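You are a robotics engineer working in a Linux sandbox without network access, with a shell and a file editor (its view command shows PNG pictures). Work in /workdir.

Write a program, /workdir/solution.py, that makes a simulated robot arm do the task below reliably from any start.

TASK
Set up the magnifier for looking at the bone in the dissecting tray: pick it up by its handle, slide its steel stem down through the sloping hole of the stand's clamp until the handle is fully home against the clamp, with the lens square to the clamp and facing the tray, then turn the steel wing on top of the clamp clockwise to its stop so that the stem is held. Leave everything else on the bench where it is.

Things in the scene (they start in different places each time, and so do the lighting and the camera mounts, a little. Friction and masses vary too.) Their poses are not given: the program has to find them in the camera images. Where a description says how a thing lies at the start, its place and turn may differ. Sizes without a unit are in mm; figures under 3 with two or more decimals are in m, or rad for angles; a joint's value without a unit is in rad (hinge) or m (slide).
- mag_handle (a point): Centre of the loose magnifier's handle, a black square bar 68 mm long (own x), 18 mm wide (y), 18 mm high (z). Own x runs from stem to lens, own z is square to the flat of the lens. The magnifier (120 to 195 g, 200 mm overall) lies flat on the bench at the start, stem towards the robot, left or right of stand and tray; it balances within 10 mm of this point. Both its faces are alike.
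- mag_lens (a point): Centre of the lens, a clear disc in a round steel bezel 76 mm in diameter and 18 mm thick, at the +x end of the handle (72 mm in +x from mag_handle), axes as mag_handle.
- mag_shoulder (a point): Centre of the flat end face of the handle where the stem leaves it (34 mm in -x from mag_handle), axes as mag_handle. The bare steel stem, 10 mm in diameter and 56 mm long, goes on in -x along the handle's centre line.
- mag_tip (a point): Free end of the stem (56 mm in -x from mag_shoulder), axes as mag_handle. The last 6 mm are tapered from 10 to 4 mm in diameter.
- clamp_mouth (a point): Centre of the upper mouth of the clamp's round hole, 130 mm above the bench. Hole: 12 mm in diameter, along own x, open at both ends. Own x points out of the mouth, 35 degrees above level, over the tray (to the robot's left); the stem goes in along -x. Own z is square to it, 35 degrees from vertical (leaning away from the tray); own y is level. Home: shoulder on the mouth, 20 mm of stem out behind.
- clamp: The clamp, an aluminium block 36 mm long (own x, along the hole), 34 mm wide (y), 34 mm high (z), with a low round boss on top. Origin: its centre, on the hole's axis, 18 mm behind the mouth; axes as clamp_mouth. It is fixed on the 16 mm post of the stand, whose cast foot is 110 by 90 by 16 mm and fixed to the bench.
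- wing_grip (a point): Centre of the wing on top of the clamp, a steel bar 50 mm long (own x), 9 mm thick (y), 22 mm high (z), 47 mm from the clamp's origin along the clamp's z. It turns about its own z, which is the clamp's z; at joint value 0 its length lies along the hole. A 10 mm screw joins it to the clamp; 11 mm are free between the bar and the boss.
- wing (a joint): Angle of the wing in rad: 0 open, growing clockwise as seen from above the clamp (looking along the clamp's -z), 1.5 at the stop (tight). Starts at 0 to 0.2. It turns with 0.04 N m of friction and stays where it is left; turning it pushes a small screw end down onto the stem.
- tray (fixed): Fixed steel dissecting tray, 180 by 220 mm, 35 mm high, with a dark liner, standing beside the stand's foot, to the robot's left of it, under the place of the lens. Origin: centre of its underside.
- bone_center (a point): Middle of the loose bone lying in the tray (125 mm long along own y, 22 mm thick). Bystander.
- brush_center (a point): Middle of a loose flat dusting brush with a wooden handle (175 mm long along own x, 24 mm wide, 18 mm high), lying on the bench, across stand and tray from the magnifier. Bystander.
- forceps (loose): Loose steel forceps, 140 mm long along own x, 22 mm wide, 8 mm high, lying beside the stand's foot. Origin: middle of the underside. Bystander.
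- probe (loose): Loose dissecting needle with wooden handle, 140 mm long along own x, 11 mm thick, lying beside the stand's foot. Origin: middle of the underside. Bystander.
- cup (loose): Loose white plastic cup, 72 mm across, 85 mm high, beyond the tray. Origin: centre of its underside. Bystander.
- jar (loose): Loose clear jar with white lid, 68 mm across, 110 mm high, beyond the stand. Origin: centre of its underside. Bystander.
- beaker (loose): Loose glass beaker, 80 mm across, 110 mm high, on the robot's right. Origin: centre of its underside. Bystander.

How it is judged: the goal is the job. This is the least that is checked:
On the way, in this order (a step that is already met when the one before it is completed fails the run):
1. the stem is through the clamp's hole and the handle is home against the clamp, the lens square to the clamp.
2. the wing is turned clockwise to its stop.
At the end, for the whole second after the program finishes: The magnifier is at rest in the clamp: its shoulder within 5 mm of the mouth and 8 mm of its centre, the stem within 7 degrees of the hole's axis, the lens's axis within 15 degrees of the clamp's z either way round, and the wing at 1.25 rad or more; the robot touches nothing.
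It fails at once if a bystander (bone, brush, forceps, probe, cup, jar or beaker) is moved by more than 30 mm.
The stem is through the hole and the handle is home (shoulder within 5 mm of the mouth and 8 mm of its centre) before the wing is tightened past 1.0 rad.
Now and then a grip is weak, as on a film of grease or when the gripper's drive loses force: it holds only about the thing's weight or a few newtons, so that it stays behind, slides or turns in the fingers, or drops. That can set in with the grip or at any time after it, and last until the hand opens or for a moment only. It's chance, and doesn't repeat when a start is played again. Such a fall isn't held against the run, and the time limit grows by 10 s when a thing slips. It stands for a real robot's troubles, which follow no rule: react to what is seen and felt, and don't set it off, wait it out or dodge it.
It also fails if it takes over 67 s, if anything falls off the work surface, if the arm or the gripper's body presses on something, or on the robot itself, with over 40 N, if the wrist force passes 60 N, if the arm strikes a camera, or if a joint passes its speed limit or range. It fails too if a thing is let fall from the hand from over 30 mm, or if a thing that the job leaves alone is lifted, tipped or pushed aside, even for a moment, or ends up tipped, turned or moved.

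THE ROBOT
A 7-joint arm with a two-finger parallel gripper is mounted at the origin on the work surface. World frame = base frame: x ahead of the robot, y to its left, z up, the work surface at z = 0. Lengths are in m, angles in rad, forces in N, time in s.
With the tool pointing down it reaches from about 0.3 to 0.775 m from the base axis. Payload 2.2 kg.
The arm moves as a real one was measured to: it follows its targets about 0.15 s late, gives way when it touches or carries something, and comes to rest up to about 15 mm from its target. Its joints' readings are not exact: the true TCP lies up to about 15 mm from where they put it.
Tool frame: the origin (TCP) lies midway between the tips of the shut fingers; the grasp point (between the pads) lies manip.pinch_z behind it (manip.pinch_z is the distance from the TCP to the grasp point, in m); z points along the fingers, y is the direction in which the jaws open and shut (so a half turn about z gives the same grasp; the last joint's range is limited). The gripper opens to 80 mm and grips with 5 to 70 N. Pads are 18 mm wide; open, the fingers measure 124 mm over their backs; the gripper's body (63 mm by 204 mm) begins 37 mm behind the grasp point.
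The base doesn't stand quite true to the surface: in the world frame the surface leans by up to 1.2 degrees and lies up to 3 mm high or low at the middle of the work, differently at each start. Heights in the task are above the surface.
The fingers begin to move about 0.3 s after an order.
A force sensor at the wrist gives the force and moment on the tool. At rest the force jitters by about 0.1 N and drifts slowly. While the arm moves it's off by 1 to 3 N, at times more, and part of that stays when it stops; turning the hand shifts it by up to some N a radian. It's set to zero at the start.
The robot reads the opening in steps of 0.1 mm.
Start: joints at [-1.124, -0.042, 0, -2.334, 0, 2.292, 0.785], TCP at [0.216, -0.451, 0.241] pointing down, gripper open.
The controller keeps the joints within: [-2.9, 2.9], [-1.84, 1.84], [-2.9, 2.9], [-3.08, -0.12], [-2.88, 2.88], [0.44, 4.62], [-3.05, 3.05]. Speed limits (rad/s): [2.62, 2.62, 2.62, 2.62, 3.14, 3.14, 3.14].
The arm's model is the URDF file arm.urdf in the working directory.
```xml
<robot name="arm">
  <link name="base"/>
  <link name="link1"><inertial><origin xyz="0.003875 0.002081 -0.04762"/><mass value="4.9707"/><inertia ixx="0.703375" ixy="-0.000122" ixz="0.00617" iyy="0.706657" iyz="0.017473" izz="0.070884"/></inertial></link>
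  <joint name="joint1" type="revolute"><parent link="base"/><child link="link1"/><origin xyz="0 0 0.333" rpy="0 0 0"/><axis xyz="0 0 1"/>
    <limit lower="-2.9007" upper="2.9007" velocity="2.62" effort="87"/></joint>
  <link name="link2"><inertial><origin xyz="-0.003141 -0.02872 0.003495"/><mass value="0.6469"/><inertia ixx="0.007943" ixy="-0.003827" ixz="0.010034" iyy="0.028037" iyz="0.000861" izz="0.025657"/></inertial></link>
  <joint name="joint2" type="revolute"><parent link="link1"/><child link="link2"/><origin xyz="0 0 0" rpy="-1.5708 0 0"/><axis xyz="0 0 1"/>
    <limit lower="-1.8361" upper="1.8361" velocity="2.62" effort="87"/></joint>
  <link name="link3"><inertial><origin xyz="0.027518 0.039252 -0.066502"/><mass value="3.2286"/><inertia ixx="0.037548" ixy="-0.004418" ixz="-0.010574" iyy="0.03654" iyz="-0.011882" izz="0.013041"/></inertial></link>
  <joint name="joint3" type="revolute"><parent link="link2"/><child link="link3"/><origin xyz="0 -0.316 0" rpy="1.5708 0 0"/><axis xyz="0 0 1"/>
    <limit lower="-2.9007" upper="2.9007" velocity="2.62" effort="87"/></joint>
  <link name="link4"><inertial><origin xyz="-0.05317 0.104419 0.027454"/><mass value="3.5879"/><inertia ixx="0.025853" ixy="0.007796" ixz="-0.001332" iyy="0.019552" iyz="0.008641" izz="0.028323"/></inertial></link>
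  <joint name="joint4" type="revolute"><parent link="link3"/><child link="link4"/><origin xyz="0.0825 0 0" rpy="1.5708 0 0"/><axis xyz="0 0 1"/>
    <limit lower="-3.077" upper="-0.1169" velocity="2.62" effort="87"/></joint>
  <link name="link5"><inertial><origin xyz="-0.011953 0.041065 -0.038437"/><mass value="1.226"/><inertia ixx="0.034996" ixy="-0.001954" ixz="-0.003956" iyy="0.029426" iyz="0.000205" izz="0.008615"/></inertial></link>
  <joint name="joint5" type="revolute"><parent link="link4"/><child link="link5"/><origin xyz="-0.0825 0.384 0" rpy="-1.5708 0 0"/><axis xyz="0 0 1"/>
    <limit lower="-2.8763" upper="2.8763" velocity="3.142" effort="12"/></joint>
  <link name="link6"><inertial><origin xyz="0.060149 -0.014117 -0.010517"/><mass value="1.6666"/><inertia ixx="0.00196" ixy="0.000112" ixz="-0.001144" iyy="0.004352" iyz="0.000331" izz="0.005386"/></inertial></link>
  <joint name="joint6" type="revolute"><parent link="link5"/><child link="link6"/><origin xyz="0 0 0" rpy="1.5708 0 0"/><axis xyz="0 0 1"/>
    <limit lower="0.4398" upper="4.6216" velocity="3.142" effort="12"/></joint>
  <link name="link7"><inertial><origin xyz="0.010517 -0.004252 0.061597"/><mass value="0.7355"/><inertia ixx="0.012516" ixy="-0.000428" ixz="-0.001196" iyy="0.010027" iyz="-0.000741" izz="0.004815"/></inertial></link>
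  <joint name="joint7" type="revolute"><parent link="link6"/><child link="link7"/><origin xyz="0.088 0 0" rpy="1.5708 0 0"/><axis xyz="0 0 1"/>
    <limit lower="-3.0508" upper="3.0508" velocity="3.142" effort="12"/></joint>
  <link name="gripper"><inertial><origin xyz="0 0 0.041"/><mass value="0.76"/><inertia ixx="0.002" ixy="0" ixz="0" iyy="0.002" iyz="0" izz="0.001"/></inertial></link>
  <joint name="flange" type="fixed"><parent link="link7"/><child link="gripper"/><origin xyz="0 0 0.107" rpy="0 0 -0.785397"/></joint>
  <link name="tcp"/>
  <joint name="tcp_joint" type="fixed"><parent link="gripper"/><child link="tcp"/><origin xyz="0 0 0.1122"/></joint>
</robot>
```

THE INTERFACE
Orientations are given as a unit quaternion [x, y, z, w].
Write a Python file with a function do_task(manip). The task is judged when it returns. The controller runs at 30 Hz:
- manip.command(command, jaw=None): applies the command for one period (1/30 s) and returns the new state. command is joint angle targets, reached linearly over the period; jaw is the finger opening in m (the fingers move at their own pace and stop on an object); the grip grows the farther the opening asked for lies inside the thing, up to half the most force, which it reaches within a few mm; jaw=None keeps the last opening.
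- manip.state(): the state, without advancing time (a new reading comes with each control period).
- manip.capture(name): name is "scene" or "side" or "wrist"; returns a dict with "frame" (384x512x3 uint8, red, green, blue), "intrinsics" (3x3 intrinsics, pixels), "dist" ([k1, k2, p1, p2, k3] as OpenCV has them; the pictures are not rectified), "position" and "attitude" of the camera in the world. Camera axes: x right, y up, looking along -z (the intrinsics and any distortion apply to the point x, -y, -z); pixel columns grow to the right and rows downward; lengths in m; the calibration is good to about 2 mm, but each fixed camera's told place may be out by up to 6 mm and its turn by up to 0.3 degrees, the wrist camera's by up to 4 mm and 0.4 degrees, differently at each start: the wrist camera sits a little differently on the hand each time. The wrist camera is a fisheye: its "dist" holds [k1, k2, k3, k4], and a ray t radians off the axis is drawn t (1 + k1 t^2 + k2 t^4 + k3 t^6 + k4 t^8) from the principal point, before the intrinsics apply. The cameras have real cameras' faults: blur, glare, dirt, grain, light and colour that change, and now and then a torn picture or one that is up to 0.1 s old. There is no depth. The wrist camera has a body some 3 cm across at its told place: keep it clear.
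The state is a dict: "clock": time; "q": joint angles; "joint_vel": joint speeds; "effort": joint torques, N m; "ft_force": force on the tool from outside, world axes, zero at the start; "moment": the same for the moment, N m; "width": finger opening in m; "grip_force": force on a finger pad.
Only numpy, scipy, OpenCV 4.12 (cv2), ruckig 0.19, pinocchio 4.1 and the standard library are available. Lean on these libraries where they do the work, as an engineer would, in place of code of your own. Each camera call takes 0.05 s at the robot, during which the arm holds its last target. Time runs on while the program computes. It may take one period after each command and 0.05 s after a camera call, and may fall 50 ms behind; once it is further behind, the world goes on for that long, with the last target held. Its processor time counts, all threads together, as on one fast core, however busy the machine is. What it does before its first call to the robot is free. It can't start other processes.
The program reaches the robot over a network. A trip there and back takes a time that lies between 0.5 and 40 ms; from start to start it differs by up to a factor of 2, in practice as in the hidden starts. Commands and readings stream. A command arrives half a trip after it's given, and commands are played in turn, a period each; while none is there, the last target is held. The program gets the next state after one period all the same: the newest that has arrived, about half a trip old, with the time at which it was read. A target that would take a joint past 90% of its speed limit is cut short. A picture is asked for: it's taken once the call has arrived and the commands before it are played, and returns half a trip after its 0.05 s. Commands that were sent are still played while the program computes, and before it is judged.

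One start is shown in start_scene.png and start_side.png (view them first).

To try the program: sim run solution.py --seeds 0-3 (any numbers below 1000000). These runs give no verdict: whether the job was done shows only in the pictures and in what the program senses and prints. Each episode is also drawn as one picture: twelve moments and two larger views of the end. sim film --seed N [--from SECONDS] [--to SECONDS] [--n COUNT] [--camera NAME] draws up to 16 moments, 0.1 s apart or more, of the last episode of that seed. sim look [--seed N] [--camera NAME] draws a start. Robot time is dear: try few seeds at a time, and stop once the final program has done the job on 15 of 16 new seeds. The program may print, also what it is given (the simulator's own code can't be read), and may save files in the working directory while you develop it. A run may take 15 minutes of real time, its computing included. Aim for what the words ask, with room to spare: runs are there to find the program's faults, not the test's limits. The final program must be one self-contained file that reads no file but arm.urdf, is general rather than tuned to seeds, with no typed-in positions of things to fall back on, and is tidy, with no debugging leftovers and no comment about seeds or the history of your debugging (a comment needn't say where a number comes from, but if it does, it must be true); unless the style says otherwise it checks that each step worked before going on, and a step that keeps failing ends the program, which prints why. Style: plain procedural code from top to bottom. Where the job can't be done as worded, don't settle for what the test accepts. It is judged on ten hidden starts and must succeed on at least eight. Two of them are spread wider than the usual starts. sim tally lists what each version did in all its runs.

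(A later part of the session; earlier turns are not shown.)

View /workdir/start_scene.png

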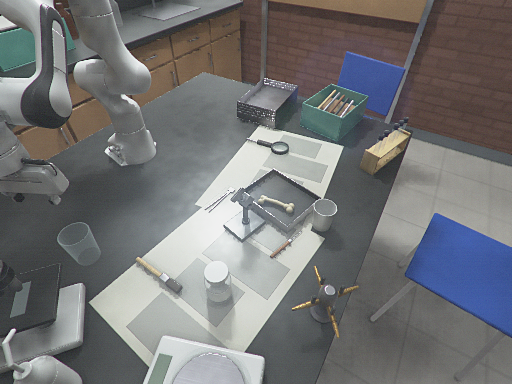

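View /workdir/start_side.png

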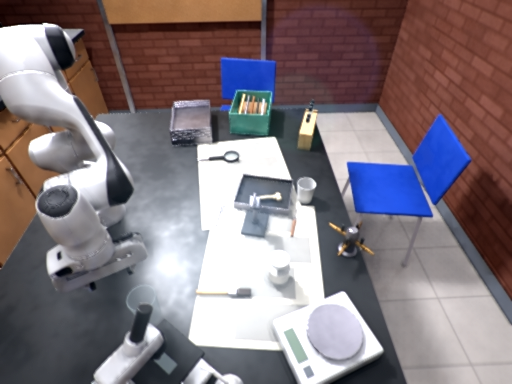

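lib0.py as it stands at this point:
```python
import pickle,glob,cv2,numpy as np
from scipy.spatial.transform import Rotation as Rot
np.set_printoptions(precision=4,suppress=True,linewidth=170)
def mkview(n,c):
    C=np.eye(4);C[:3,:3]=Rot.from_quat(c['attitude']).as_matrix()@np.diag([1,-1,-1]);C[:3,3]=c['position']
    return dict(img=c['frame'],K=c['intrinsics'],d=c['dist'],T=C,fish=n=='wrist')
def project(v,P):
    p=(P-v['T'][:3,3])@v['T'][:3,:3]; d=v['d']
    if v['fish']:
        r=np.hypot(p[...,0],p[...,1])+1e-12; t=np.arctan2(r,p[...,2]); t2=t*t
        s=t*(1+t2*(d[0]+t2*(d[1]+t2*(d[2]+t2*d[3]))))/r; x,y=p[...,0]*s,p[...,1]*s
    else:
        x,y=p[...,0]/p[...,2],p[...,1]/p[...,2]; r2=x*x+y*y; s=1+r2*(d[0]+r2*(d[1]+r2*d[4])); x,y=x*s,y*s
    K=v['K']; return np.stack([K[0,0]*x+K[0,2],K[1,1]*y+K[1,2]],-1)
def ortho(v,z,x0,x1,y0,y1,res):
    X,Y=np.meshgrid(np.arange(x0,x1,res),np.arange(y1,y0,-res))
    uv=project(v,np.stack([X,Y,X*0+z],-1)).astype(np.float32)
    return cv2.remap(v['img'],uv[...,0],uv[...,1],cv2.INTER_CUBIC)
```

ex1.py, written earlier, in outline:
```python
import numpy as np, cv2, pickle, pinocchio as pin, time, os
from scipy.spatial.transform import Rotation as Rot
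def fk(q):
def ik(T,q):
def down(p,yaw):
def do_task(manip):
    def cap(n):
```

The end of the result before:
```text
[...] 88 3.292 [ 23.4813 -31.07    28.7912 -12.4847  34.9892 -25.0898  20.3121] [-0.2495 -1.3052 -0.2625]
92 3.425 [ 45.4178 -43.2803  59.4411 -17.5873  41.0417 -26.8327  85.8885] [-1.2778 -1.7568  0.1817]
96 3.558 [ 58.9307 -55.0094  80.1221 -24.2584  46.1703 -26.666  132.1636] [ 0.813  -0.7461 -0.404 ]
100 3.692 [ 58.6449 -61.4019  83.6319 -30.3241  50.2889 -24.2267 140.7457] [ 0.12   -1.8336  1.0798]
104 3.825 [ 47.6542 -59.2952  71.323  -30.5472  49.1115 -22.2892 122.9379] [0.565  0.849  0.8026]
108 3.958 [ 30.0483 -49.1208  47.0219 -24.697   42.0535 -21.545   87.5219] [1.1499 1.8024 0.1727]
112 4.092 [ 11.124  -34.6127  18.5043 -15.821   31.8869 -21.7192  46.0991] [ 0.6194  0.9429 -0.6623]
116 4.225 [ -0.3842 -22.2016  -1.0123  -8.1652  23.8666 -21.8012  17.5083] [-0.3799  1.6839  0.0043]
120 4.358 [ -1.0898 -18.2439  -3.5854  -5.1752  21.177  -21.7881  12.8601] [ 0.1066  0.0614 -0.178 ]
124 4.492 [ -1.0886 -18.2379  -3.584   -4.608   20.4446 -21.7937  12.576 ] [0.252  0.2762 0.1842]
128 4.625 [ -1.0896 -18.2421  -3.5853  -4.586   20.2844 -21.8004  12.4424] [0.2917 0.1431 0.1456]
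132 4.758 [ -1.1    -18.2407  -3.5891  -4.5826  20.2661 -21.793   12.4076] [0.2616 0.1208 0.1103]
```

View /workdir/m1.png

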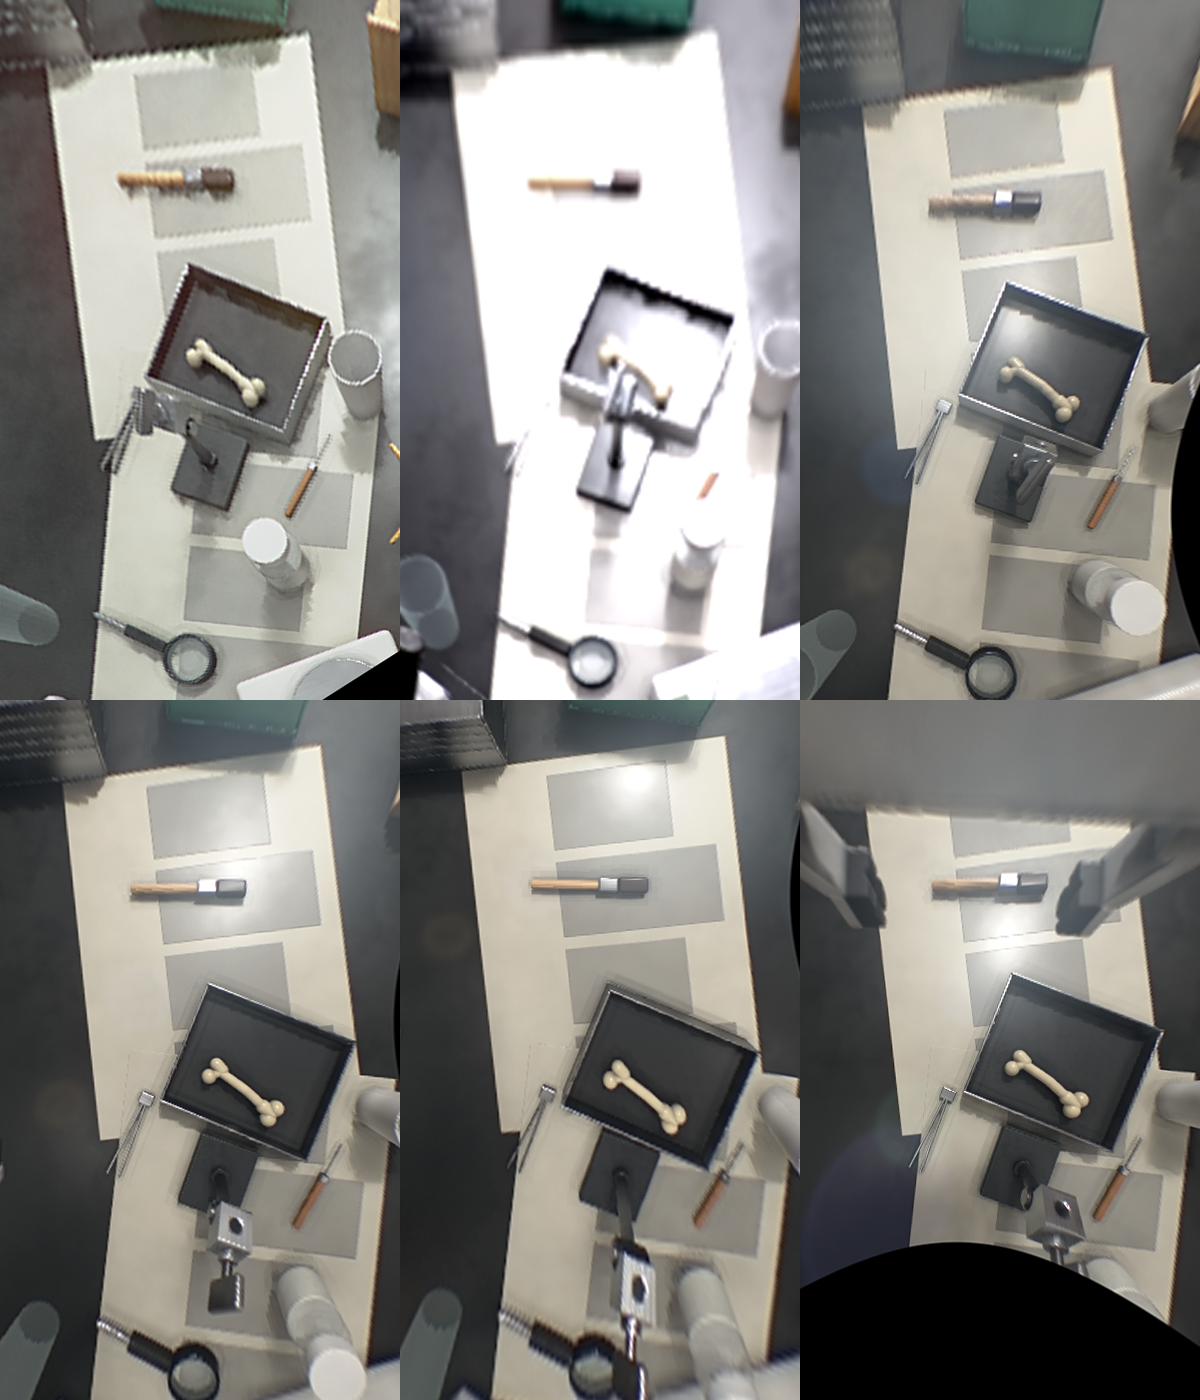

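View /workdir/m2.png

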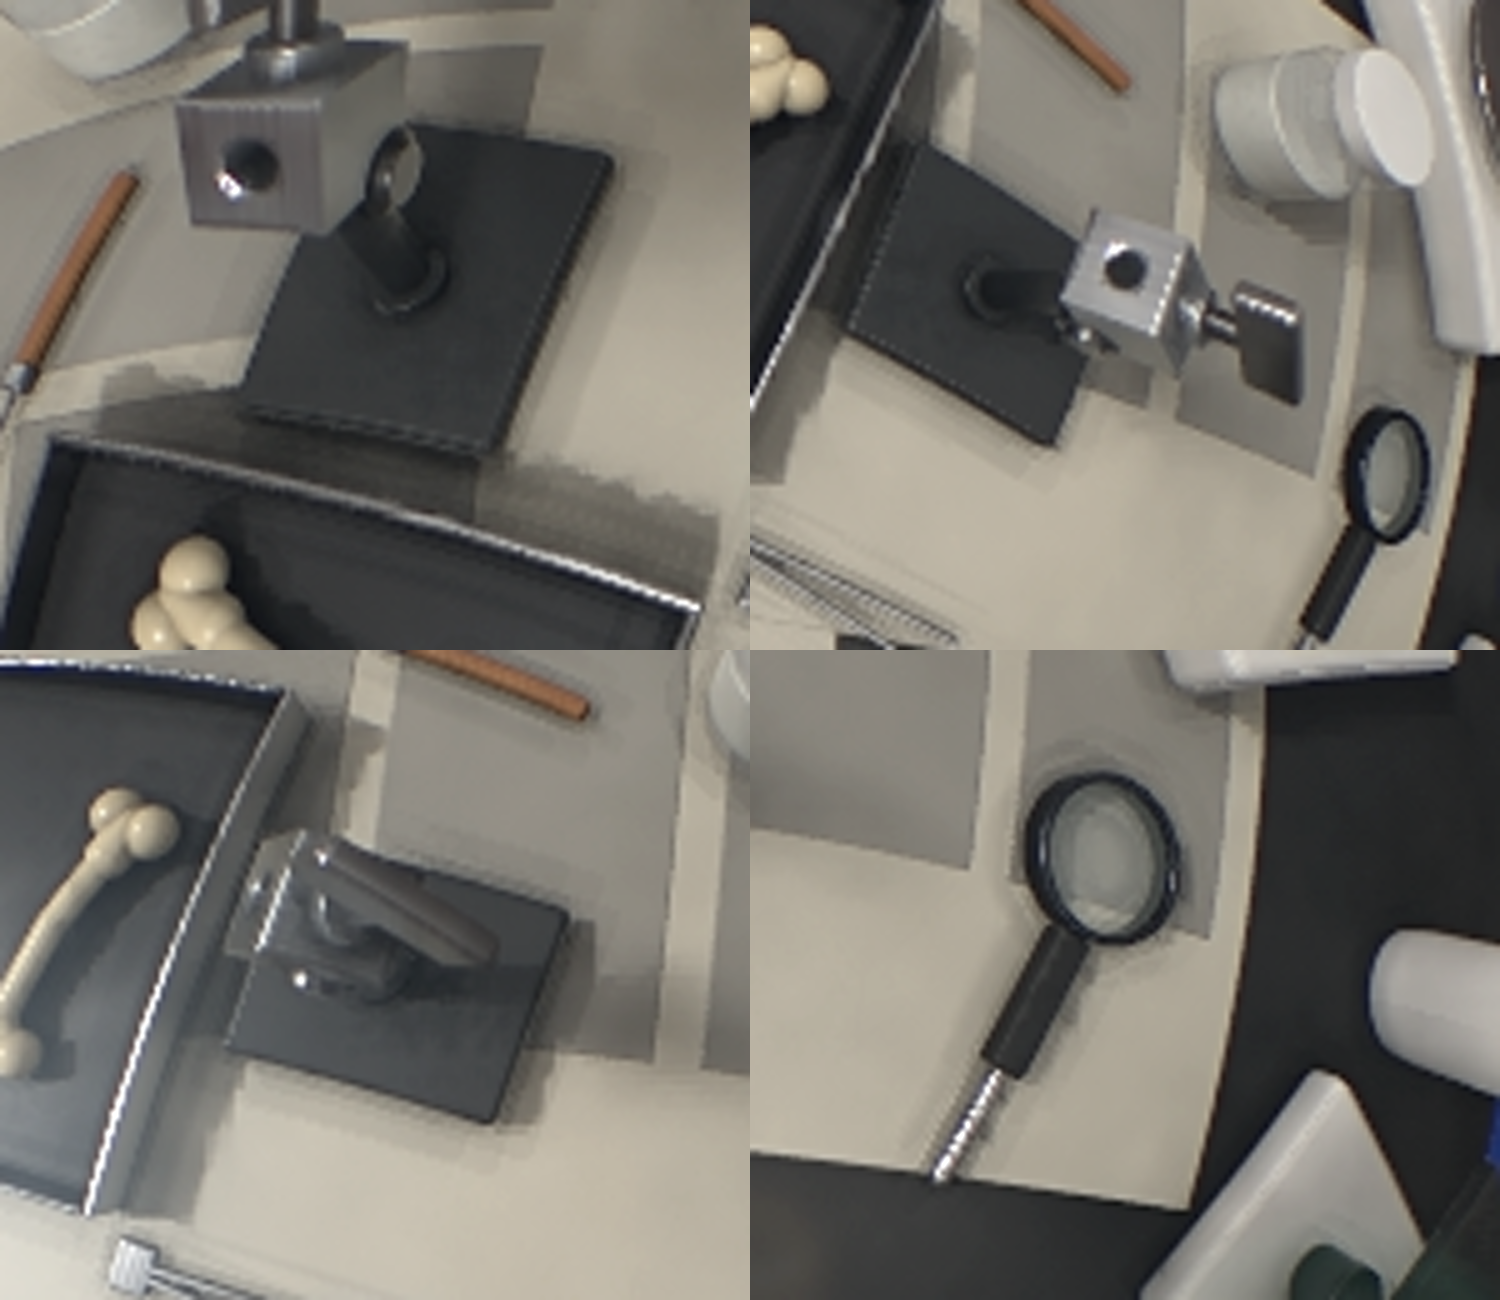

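```bash
cd /workdir; cat > v3.py <<'EOF'
from lib0 import *
import pinocchio as pin
from ex1 import model,data,FID,fk
rec,log=pickle.load(open(sorted(glob.glob('d/ex1*'))[-1],'rb'))
t=np.array([s['clock'] for _,s in log]); qc=np.array([c for c,_ in log]); q=np.array([s['q'] for _,s in log]); v=np.array([s['joint_vel'] for _,s in log]); tau=np.array([s['effort'] for _,s in log])
g=np.array([pin.computeGeneralizedGravity(model,data,x).copy() for x in q]); u=tau-g
for k in [78,132,188,268,318]: print(k,'err',(qc[k]-q[k])*1e3,'\n   tau',u[k])
Js=np.array([pin.computeFrameJacobian(model,data,x,FID,pin.LOCAL_WORLD_ALIGNED) for x in q])
for dl in range(0,4):
  e=np.roll(qc,dl,0)-q; A=[];b=[]
  for k in range(5,len(q)):
    J=Js[k]; Jl,Ja=J[:3],J[3:]
    A.append(np.c_[np.diag(e[k]),-np.diag(v[k]),Jl.T@Jl@e[k],Ja.T@Ja@e[k],-Jl.T@Jl@v[k],-Ja.T@Ja@v[k],np.eye(7)]); b.append(u[k])
  A=np.vstack(A);b=np.hstack(b); x=np.linalg.lstsq(A,b,rcond=None)[0]; print(dl,np.round(x,1),np.std(A@x-b))
for k in range(0,80,4): print(k,(qc[k]-q[k])*1e3, v[k])
EOF
python3 v3.py
```

```text
78 err [  2.0386 -22.0579  -2.5643  -8.9508  23.5679 -23.4194 -26.0639] 
   tau [ 0.3657 -1.7483 -0.1053 -0.372   0.8914 -1.1237 -0.4886]
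132 err [ -1.1    -18.2407  -3.5891  -4.5826  20.2661 -21.793   12.4076] 
   tau [-0.8577 -1.0765 -1.3025 -0.4205  1.0333 -0.9924  0.5482]
188 err [  1.4373  12.4046  -1.0392  18.7175 -17.3007 -23.263   29.3915] 
   tau [-0.4396  0.2361 -0.6689  1.4427 -0.493  -0.4836  0.5029]
268 err [-14.2323  -2.3995  15.5845  -8.6578 -14.3698  30.1609  27.4611] 
   tau [-1.1247  0.0095  0.3333  0.0003 -0.4888  1.1538  0.4883]
318 err [  1.8077 -14.328   -2.2868 -13.517    5.7143  29.6095 -21.0778] 
   tau [-0.1635 -0.7111 -0.2341  0.0322 -0.0111  1.091  -0.4884]
0 [ 39.6  38.6  43.9  30.7  30.2  27.    7.4   8.6   6.2   9.2   6.2   6.4   4.    1.  205.4   4.9  23.2   1.4  -0.4  -0.2  -0.4   0.1   0.   -0.   -0. ] 0.29858940341189194
1 [ 43.2  42.3  55.5  31.6  31.5  25.8   9.8   8.5   6.8   9.7   6.3   6.    3.7   1.4 289.8   5.5  27.3   1.3  -0.4  -0.1  -0.4   0.1  -0.   -0.   -0. ] 0.26282301531640334
2 [ 46.6  45.3  68.6  29.9  32.4  24.2  11.8   8.2   7.    9.7   5.9   5.1   3.5   1.5 402.3   5.8  29.1   1.1  -0.4   0.   -0.4   0.   -0.   -0.   -0. ] 0.24464963774749526
3 [ 51.   47.5  78.6  26.   33.   22.6  12.7   7.7   6.9   8.5   5.2   4.    3.4   1.3 518.3   5.5  24.1   0.8  -0.3   0.1  -0.3  -0.1  -0.   -0.    0. ] 0.2683139371683501
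0 [ 0.0315 -0.0037  0.0269 -0.0007  0.0017  0.0035 -0.0277] [ 0.0007  0.0004 -0.0011  0.0013  0.0003 -0.      0.0004]
4 [ 1.944  -1.1826  1.4855 -0.1856  0.3985 -0.7462 -2.5711] [-0.001   0.0075 -0.0006 -0.0017 -0.0007  0.0001 -0.0007]
8 [ 10.1008  -6.8455   7.664   -0.9754   2.1024  -3.9156 -13.4576] [ 0.0001  0.0077  0.0046  0.0017  0.0012 -0.0006 -0.    ]
12 [ 26.0348 -15.8192  15.5589  -2.6561   5.6301 -10.547  -36.1684] [ 0.0356 -0.0024  0.0723  0.0012 -0.0002  0.0012 -0.001 ]
16 [ 40.5492 -29.5877  22.4977  -5.2473  11.1596 -20.9051 -66.4458] [ 0.143  -0.0018  0.1279  0.0004  0.0021  0.001  -0.0859]
20 [ 51.3631 -44.5486  29.3092  -8.7281  18.5284 -34.6974 -95.8712] [ 0.2204 -0.0572  0.1756 -0.0011 -0.0015 -0.0011 -0.1831]
24 [  59.8398  -54.8867   34.9969  -12.8573   27.2892  -49.8999 -121.5394] [ 0.2837 -0.116   0.2235 -0.0002  0.0045 -0.053  -0.2755]
28 [  64.8499  -60.4535   38.2348  -17.3817   32.0366  -53.2855 -139.9186] [ 0.3341 -0.1561  0.2584  0.0016  0.0621 -0.1482 -0.3705]
32 [  65.5277  -62.8016   38.5372  -21.9993   32.6108  -50.1795 -149.2563] [ 0.3599 -0.1702  0.2745  0.0002  0.0739 -0.1689 -0.427 ]
36 [  61.9099  -62.9353   36.0841  -25.6916   31.9448  -45.3297 -149.7957] [ 0.3597 -0.1753  0.2704 -0.0171  0.0722 -0.1563 -0.4539]
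40 [  54.4042  -59.6527   31.0531  -25.506    30.6606  -41.4064 -141.677 ] [ 0.3359 -0.1752  0.2511 -0.0418  0.0661 -0.1318 -0.4471]
44 [  43.7551  -52.8758   23.9818  -22.7947   29.0235  -37.4251 -125.9542] [ 0.2887 -0.1653  0.2122 -0.0448  0.0545 -0.1108 -0.4096]
48 [  31.3115  -43.9055   15.7778  -19.1557   27.1951  -32.9348 -104.3887] [ 0.2237 -0.1372  0.1616 -0.0399  0.0398 -0.0833 -0.3491]
52 [ 18.7586 -34.6053   7.6149 -15.2641  25.4504 -28.6035 -79.9152] [ 0.15   -0.0988  0.1041 -0.0337  0.0236 -0.0528 -0.2658]
56 [  8.3114 -26.9073   0.9404 -11.9003  24.1403 -25.1961 -56.4249] [ 0.0776 -0.0521  0.0493 -0.0235  0.0113 -0.0268 -0.1762]
60 [  2.6103 -22.612   -2.3945  -9.808   23.5723 -23.5156 -38.7216] [ 0.0189 -0.0162  0.0087 -0.0111  0.0006 -0.004  -0.1001]
64 [  2.0358 -22.0533  -2.5668  -9.1606  23.5649 -23.406  -29.7107] [-0.0007  0.0007 -0.0008 -0.002   0.0005  0.0002 -0.0367]
68 [  2.0434 -22.069   -2.555   -8.9557  23.5674 -23.4182 -26.9947] [ 0.0016 -0.0013  0.0007 -0.0009 -0.001  -0.0011 -0.0094]
72 [  2.0413 -22.0576  -2.5624  -8.9604  23.5754 -23.4024 -26.2726] [ 0.0028  0.0006  0.001  -0.0011 -0.0024 -0.0002 -0.0027]
76 [  2.0561 -22.0633  -2.5614  -8.9442  23.5673 -23.4068 -26.0875] [-0.001  -0.0008  0.0005 -0.0007 -0.0007 -0.0013 -0.0008]
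```

```bash
cd /workdir; cat > v4.py <<'EOF'
from lib0 import *
import pinocchio as pin
from scipy.signal import savgol_filter
from ex1 import model,data,FID,fk
rec,log=pickle.load(open(sorted(glob.glob('d/ex1*'))[-1],'rb'))
t=np.array([s['clock'] for _,s in log]); qc=np.array([c for c,_ in log]); q=np.array([s['q'] for _,s in log]); v=np.array([s['joint_vel'] for _,s in log]); tau=np.array([s['effort'] for _,s in log])
g=np.array([pin.computeGeneralizedGravity(model,data,x).copy() for x in q]); u=tau-g
a=savgol_filter(v,7,2,deriv=1,delta=1/30,axis=0)
Ma=np.array([pin.rnea(model,data,x,y,z).copy() for x,y,z in zip(q,v,a)])-g
Js=np.array([pin.computeFrameJacobian(model,data,x,FID,pin.LOCAL_WORLD_ALIGNED) for x in q])
for j in range(7):
    m=np.abs(v[:,j])>0.015; A=np.c_[np.sign(v[m,j]),v[m,j],a[m,j],np.ones(m.sum())]; b=(u-Ma)[m,j]; x=np.linalg.lstsq(A,b,rcond=None)[0]; print(j,m.sum(),x,np.std(A@x-b))
Kq=np.array([40,30,50,25,35,25,10.]);Dq=np.array([4,6,5,5,3,2,1.])
for back in [0,0.1122,0.22]:
 for dl in [1,1.5,2,2.5]:
  k=np.arange(len(q)); e=np.stack([np.interp(k-dl,k,qc[:,j]) for j in range(7)],1)-q; A=[];b=[]
  for k in range(5,len(q)):
    J=Js[k]; Ja=J[3:]; Jl=J[:3]+pin.skew(fk(q[k])[:3,2]*back)@Ja
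    A.append(np.c_[np.diag(e[k]),-np.diag(v[k]),Jl.T@Jl@e[k],Ja.T@Ja@e[k],-Jl.T@Jl@v[k],-Ja.T@Ja@v[k],np.eye(7)]); b.append(u[k])
  A=np.vstack(A);b=np.hstack(b); x=np.linalg.lstsq(A,b,rcond=None)[0]; print(back,dl,np.round(x,1),np.std(A@x-b))
print(u[-40:].std(0))
EOF
python3 v4.py
```

```text
0 174 [ 0.8258 -0.8665  0.1906 -0.2485] 0.11189499642325804
1 150 [ 1.1359  0.096   0.4029 -0.8842] 0.13967442020845489
2 140 [ 0.7329 -1.338   0.1423 -0.3763] 0.11155100597822823
3 110 [ 0.9757 -1.3095  0.0812  0.6166] 0.14726798429877425
4 135 [ 0.7557 -0.274   0.0248  0.2401] 0.03552486474722951
5 106 [ 1.0657  0.1006 -0.003  -0.0483] 0.06575001661127039
6 197 [ 0.5033 -0.0738  0.0388  0.0207] 0.04278932020947621
0 1 [ 43.2  42.3  55.5  31.6  31.5  25.8   9.8   8.5   6.8   9.7   6.3   6.    3.7   1.4 289.8   5.5  27.3   1.3  -0.4  -0.1  -0.4   0.1  -0.   -0.   -0. ] 0.26282301531640334
0 1.5 [ 44.7  43.9  61.7  31.2  32.   25.1  10.8   8.4   6.9   9.8   6.1   5.6   3.6   1.5 339.7   5.7  28.3   1.2  -0.4  -0.   -0.4   0.   -0.   -0.   -0. ] 0.2502460759376325
0 2 [ 46.6  45.3  68.6  29.9  32.4  24.2  11.8   8.2   7.    9.7   5.9   5.1   3.5   1.5 402.3   5.8  29.1   1.1  -0.4   0.   -0.4   0.   -0.   -0.   -0. ] 0.24464963774749526
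0 2.5 [ 48.4  46.5  74.   28.3  32.7  23.4  12.3   8.    7.    9.2   5.6   4.6   3.4   1.4 457.8   5.7  27.3   0.9  -0.3   0.1  -0.4  -0.   -0.   -0.    0. ] 0.24924313575382323
0.1122 1 [ 38.   33.7  38.7  33.2  32.3  29.2   8.8   7.1   6.2   7.4   6.6   4.9   3.1   1.2 336.8   8.6  33.    1.9  -0.4  -0.1  -0.4   0.1   0.   -0.1  -0. ] 0.21280169359316292
0.1122 1.5 [ 39.3  33.5  41.6  32.6  32.9  28.8   9.6   6.8   6.2   7.2   6.4   4.6   2.8   1.2 404.1   9.7  35.4   2.   -0.4   0.   -0.4   0.    0.   -0.1  -0. ] 0.1788811415588207
0.1122 2 [ 40.9  32.3  44.4  30.7  33.4  28.3  10.3   6.4   6.3   6.8   6.1   4.2   2.5   1.2 496.3  11.   38.4   2.   -0.4   0.1  -0.4  -0.    0.   -0.1  -0. ] 0.13649383863149178
0.1122 2.5 [ 42.4  31.   46.4  28.2  33.8  27.9  10.6   5.9   6.4   6.2   5.7   3.8   2.3   1.1 588.7  12.1  38.5   2.   -0.4   0.2  -0.3  -0.1   0.   -0.1  -0. ] 0.09577038618423746
0.22 1 [ 51.8  28.8  37.5  41.7  31.   29.2   8.4   8.9   5.5   7.2   7.8   3.    1.7   1.1 291.8   9.5  26.8   2.1  -0.4  -0.1  -0.4   0.1   0.1  -0.1  -0.1] 0.26333475344829493
0.22 1.5 [ 55.6  27.7  38.4  42.7  31.3  28.8   9.2   8.6   5.5   6.7   7.7   2.7   1.2   1.2 346.7  10.7  28.4   2.1  -0.3  -0.   -0.4   0.1   0.1  -0.1  -0. ] 0.24961582815706793
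0.22 2 [ 60.8  25.5  37.9  42.9  31.5  28.3   9.9   8.3   5.5   6.    7.4   2.3   0.6   1.2 419.3  12.1  30.2   2.2  -0.3   0.1  -0.4   0.    0.1  -0.2  -0. ] 0.24060709518569634
0.22 2.5 [ 65.7  23.4  36.5  42.5  31.6  27.9  10.2   7.7   5.4   5.2   7.    1.9   0.    1.1 489.2  13.3  29.6   2.2  -0.3   0.1  -0.3  -0.    0.1  -0.2  -0. ] 0.23998501636152259
[0.0252 0.0221 0.0241 0.0195 0.0226 0.0259 0.0223]
```

```bash
cd /workdir; sed -i 's/for back in \[0,0.1122,0.22\]/for back in [0.1122]/; s/for dl in \[1,1.5,2,2.5\]/for dl in [2.75,3,3.25,3.5,3.75,4]/' v4.py; python3 v4.py | tail -7
```

```text
0.1122 2.75 [ 43.5  30.1  47.2  26.4  34.   27.6  10.6   5.7   6.4   5.8   5.4   3.5   2.2   1.1 644.4  12.7  38.2   2.   -0.3   0.2  -0.3  -0.1   0.   -0.1  -0. ] 0.07360735448204167
0.1122 3 [ 44.9  28.9  47.7  24.1  34.2  27.3  10.5   5.4   6.5   5.4   5.2   3.2   2.1   1.  707.4  13.4  37.7   1.9  -0.3   0.3  -0.3  -0.2   0.   -0.1  -0. ] 0.05355178621799016
0.1122 3.25 [ 46.   28.2  47.9  22.4  34.3  27.2  10.4   5.1   6.5   4.9   5.    3.    2.    0.9 752.7  13.8  34.9   1.8  -0.3   0.3  -0.3  -0.2   0.   -0.1  -0. ] 0.04587240905109195
0.1122 3.5 [ 47.3  27.4  47.8  20.5  34.5  27.   10.2   4.7   6.5   4.5   4.8   2.7   1.9   0.8 801.   14.2  31.7   1.8  -0.3   0.4  -0.3  -0.2   0.   -0.1  -0. ] 0.051136146688940766
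0.1122 3.75 [ 48.9  26.5  47.4  18.3  34.6  26.9   9.9   4.4   6.6   4.    4.5   2.4   1.8   0.7 851.8  14.6  27.8   1.7  -0.3   0.4  -0.3  -0.3   0.   -0.1  -0. ] 0.06925066952427326
0.1122 4 [ 50.8  25.6  46.7  15.9  34.8  26.7   9.6   4.    6.6   3.5   4.3   2.    1.7   0.6 904.1  14.9  23.3   1.6  -0.3   0.4  -0.3  -0.3   0.   -0.1  -0. ] 0.09567430930648789
[0.0252 0.0221 0.0241 0.0195 0.0226 0.0259 0.0223]
```

```bash
cd /workdir; cat > v5.py <<'EOF'
from lib0 import *
import pinocchio as pin
from scipy.optimize import least_squares
from ex1 import model,data,FID,fk
LO=np.array([-2.9,-1.84,-2.9,-3.08,-2.88,0.44,-3.05]);HI=np.array([2.9,1.84,2.9,-0.12,2.88,4.62,3.05])
def solve(T,q0,m=0.12):
    def r(q):
        M=fk(q); return np.r_[100*(M[:3,3]-T[:3,3]),30*pin.log3(M[:3,:3]@T[:3,:3].T),0.05*q[2],0.05*q[4]]
    s=least_squares(r,np.clip(q0,LO+m+.01,HI-m-.01),bounds=(LO+m,HI-m)); return s.x,np.abs(s.fun[:6]).max()
R=lambda a,t:Rot.from_euler(a,t,degrees=True).as_matrix()
def tool(Rm,p,al):
    T=np.eye(4);T[:3,:3]=Rm@R('y',al)@np.diag([-1,1,-1]);T[:3,3]=p;return T
for al in [15]:
  for x,y in [(0.45,-0.1),(0.45,0.2),(0.65,-0.1),(0.65,0.2),(0.55,0.05)]:
    for yaw in [55,70,90,110,125]:
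        Rc=R('z',yaw)@R('y',-35); T=tool(Rc,np.array([x,y,0.13])+Rc[:,0]*0.1,al)
        q,e=solve(T,[0,0,0,-2.2,0,2.2,2.3]); print('ins',al,x,y,yaw,np.round(q,2),round(e,3))
  for x,y in [(0.42,-0.42),(0.55,-0.4),(0.45,-0.2),(0.42,0.3),(0.58,0.42),(0.5,0.5)]:
    for yaw in [-45,-20,0,20,45]:
        T=tool(R('z',yaw),[x,y,0.01],al)
        o=[solve(T,[0,0,0,-2.2,0,2.2,s]) for s in (2.6,-2.6)]
        print('pick',x,y,yaw,[(np.round(q,2),round(e,3)) for q,e in o if e<0.05])
print(tool(np.eye(3),[0,0,0],15))
EOF
python3 v5.py
```

```text
ins 15 0.45 -0.1 55 [-0.12  0.01  0.01 -2.48  0.6   2.58  2.36] 0.0
ins 15 0.45 -0.1 70 [-0.11 -0.01 -0.01 -2.49  0.57  2.47  2.13] 0.0
ins 15 0.45 -0.1 90 [-0.12 -0.04 -0.03 -2.5   0.49  2.34  1.85] 0.0
ins 15 0.45 -0.1 110 [-0.13 -0.06 -0.03 -2.5   0.38  2.22  1.58] 0.0
ins 15 0.45 -0.1 125 [-0.15 -0.08 -0.02 -2.5   0.29  2.15  1.37] 0.0
ins 15 0.45 0.2 55 [ 1.06  0.17 -0.56 -2.35  0.64  2.74  2.93] 0.0
ins 15 0.45 0.2 70 [ 0.39  0.12  0.12 -2.37  0.52  2.71  2.76] 0.0
ins 15 0.45 0.2 90 [ 0.43  0.09  0.08 -2.38  0.57  2.57  2.4 ] 0.0
ins 15 0.45 0.2 110 [ 0.46  0.06  0.04 -2.39  0.54  2.43  2.09] 0.0
ins 15 0.45 0.2 125 [ 0.46  0.04  0.03 -2.39  0.48  2.33  1.88] 0.0
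ins 15 0.65 -0.1 55 [-0.29  0.52  0.22 -1.75  0.3   2.41  2.64] 0.0
ins 15 0.65 -0.1 70 [-0.29  0.51  0.21 -1.76  0.33  2.31  2.38] 0.0
ins 15 0.65 -0.1 90 [-0.27  0.48  0.18 -1.77  0.32  2.18  2.05] 0.0
ins 15 0.65 -0.1 110 [-0.24  0.46  0.14 -1.77  0.28  2.05  1.74] 0.0
ins 15 0.65 -0.1 125 [-0.22  0.45  0.1  -1.77  0.23  1.97  1.51] 0.0
ins 15 0.65 0.2 55 [ 0.58  0.64 -0.29 -1.6   0.58  2.44  2.93] 0.0
ins 15 0.65 0.2 70 [ 0.17  0.6   0.2  -1.64  0.24  2.44  2.86] 0.0
ins 15 0.65 0.2 90 [ 0.17  0.58  0.21 -1.65  0.29  2.31  2.51] 0.0
ins 15 0.65 0.2 110 [ 0.18  0.55  0.19 -1.66  0.3   2.18  2.17] 0.0
ins 15 0.65 0.2 125 [ 0.19  0.54  0.17 -1.66  0.29  2.08  1.93] 0.0
ins 15 0.55 0.05 55 [-0.03  0.26  0.2  -2.17  0.42  2.64  2.78] 0.0
ins 15 0.55 0.05 70 [-0.01  0.24  0.18 -2.17  0.47  2.53  2.5 ] 0.0
ins 15 0.55 0.05 90 [ 0.03  0.22  0.14 -2.18  0.47  2.39  2.17] 0.0
ins 15 0.55 0.05 110 [ 0.05  0.19  0.1  -2.19  0.42  2.26  1.86] 0.0
ins 15 0.55 0.05 125 [ 0.06  0.18  0.07 -2.19  0.36  2.17  1.65] 0.0
pick 0.42 -0.42 -45 [(array([-0.79,  0.75, -0.  , -1.77, -0.  ,  2.26, -2.36]), np.float64(0.0))]
pick 0.42 -0.42 -20 [(array([ 0.2 ,  1.34, -1.18, -1.71,  1.14,  1.85,  2.93]), np.float64(0.001)), (array([-0.7 ,  0.74, -0.07, -1.8 , -0.07,  2.29, -2.7 ]), np.float64(0.0))]
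pick 0.42 -0.42 0 [(array([-0.12,  0.88, -0.66, -1.83,  0.46,  2.3 ,  2.93]), np.float64(0.0)), (array([-0.71,  0.72, -0.04, -1.84, -0.21,  2.35, -2.93]), np.float64(0.0))]
pick 0.42 -0.42 20 [(array([-0.44,  0.72, -0.3 , -1.91, -0.05,  2.47,  2.93]), np.float64(0.0)), (array([-1.13,  0.76,  0.41, -1.87, -0.74,  2.31, -2.93]), np.float64(0.0))]
pick 0.42 -0.42 45 [(array([-0.48,  0.69, -0.26, -2.  , -0.2 ,  2.63,  2.63]), np.float64(0.0))]
pick 0.55 -0.4 -45 [(array([-0.65,  0.99,  0.02, -1.31,  0.02,  2.04, -2.22]), np.float64(0.0))]
pick 0.55 -0.4 -20 [(array([-0.58,  0.98, -0.04, -1.32, -0.04,  2.05, -2.59]), np.float64(0.0))]
pick 0.55 -0.4 0 [(array([ 0.09,  1.35, -1.05, -1.32,  0.95,  1.86,  2.93]), np.float64(0.0)), (array([-0.53,  0.96, -0.08, -1.37, -0.09,  2.11, -2.89]), np.float64(0.0))]
pick 0.55 -0.4 20 [(array([-0.25,  0.98, -0.42, -1.45,  0.19,  2.21,  2.93]), np.float64(0.0)), (array([-0.88,  0.98,  0.39, -1.43, -0.64,  2.1 , -2.93]), np.float64(0.0))]
pick 0.55 -0.4 45 [(array([-0.42,  0.88, -0.18, -1.57, -0.16,  2.38,  2.72]), np.float64(0.0))]
pick 0.45 -0.2 -45 [(array([-0.51,  0.54,  0.07, -2.2 ,  0.08,  2.48, -2.09]), np.float64(0.0))]
pick 0.45 -0.2 -20 [(array([-0.4 ,  0.54, -0.01, -2.19, -0.02,  2.46, -2.41]), np.float64(0.0))]
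pick 0.45 -0.2 0 [(array([ 0.68,  1.  , -1.03, -2.13,  0.98,  2.16,  2.93]), np.float64(0.0)), (array([-0.31,  0.53, -0.08, -2.2 , -0.09,  2.49, -2.66]), np.float64(0.0))]
pick 0.45 -0.2 20 [(array([ 0.38,  0.69, -0.69, -2.22,  0.46,  2.5 ,  2.93]), np.float64(0.0)), (array([-0.21,  0.53, -0.16, -2.24, -0.16,  2.55, -2.92]), np.float64(0.0))]
pick 0.45 -0.2 45 [(array([ 0.04,  0.54, -0.37, -2.3 , -0.1 ,  2.69,  2.93]), np.float64(0.0)), (array([-0.66,  0.53,  0.25, -2.26, -0.71,  2.56, -2.93]), np.float64(0.0))]
pick 0.42 0.3 -45 [(array([-0.29,  1.72,  1.48, -1.63,  1.64,  4.49,  2.89]), np.float64(0.0)), (array([ 0.26,  0.56,  0.3 , -2.25,  0.23,  2.71, -1.26]), np.float64(0.0))]
pick 0.42 0.3 -20 [(array([-0.18,  1.62,  1.38, -1.49,  1.8 ,  4.5 ,  2.39]), np.float64(0.0)), (array([ 0.38,  0.56,  0.19, -2.18,  0.19,  2.56, -1.62]), np.float64(0.0))]
pick 0.42 0.3 0 [(array([-0.08,  1.54,  1.26, -1.38,  1.92,  4.5 ,  2.  ]), np.float64(0.0)), (array([ 0.47,  0.57,  0.12, -2.13,  0.13,  2.48, -1.89]), np.float64(0.0))]
pick 0.42 0.3 20 [(array([ 0.55,  0.58,  0.05, -2.1 ,  0.06,  2.43, -2.15]), np.float64(0.0))]
pick 0.42 0.3 45 [(array([ 0.66,  0.58, -0.03, -2.1 , -0.03,  2.42, -2.48]), np.float64(0.0))]
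pick 0.58 0.42 -45 [(array([ 0.45,  0.99,  0.17, -1.37,  0.15,  2.28, -1.13]), np.float64(0.0))]
pick 0.58 0.42 -20 [(array([ 0.5 ,  1.05,  0.12, -1.22,  0.12,  2.1 , -1.51]), np.float64(0.0))]
pick 0.58 0.42 0 [(array([ 0.54,  1.1 ,  0.08, -1.11,  0.08,  1.99, -1.81]), np.float64(0.0))]
pick 0.58 0.42 20 [(array([ 0.59,  1.14,  0.04, -1.03,  0.04,  1.91, -2.11]), np.float64(0.0))]
pick 0.58 0.42 45 [(array([ 0.65,  1.14, -0.02, -1.01, -0.02,  1.9 , -2.49]), np.float64(0.0))]
pick 0.5 0.5 -45 [(array([ 0.58,  0.94,  0.19, -1.47,  0.16,  2.38, -0.99]), np.float64(0.0))]
pick 0.5 0.5 -20 [(array([ 0.63,  1.  ,  0.14, -1.33,  0.13,  2.19, -1.38]), np.float64(0.0))]
pick 0.5 0.5 0 [(array([ 0.67,  1.04,  0.1 , -1.23,  0.1 ,  2.07, -1.68]), np.float64(0.0))]
pick 0.5 0.5 20 [(array([ 0.72,  1.08,  0.06, -1.14,  0.06,  1.98, -1.98]), np.float64(0.0))]
pick 0.5 0.5 45 [(array([ 0.79,  1.1 , -0.  , -1.09, -0.  ,  1.93, -2.36]), np.float64(0.0))]
[[-0.9659  0.     -0.2588  0.    ]
 [ 0.      1.      0.      0.    ]
 [ 0.2588  0.     -0.9659  0.    ]
 [ 0.      0.      0.      1.    ]]
```

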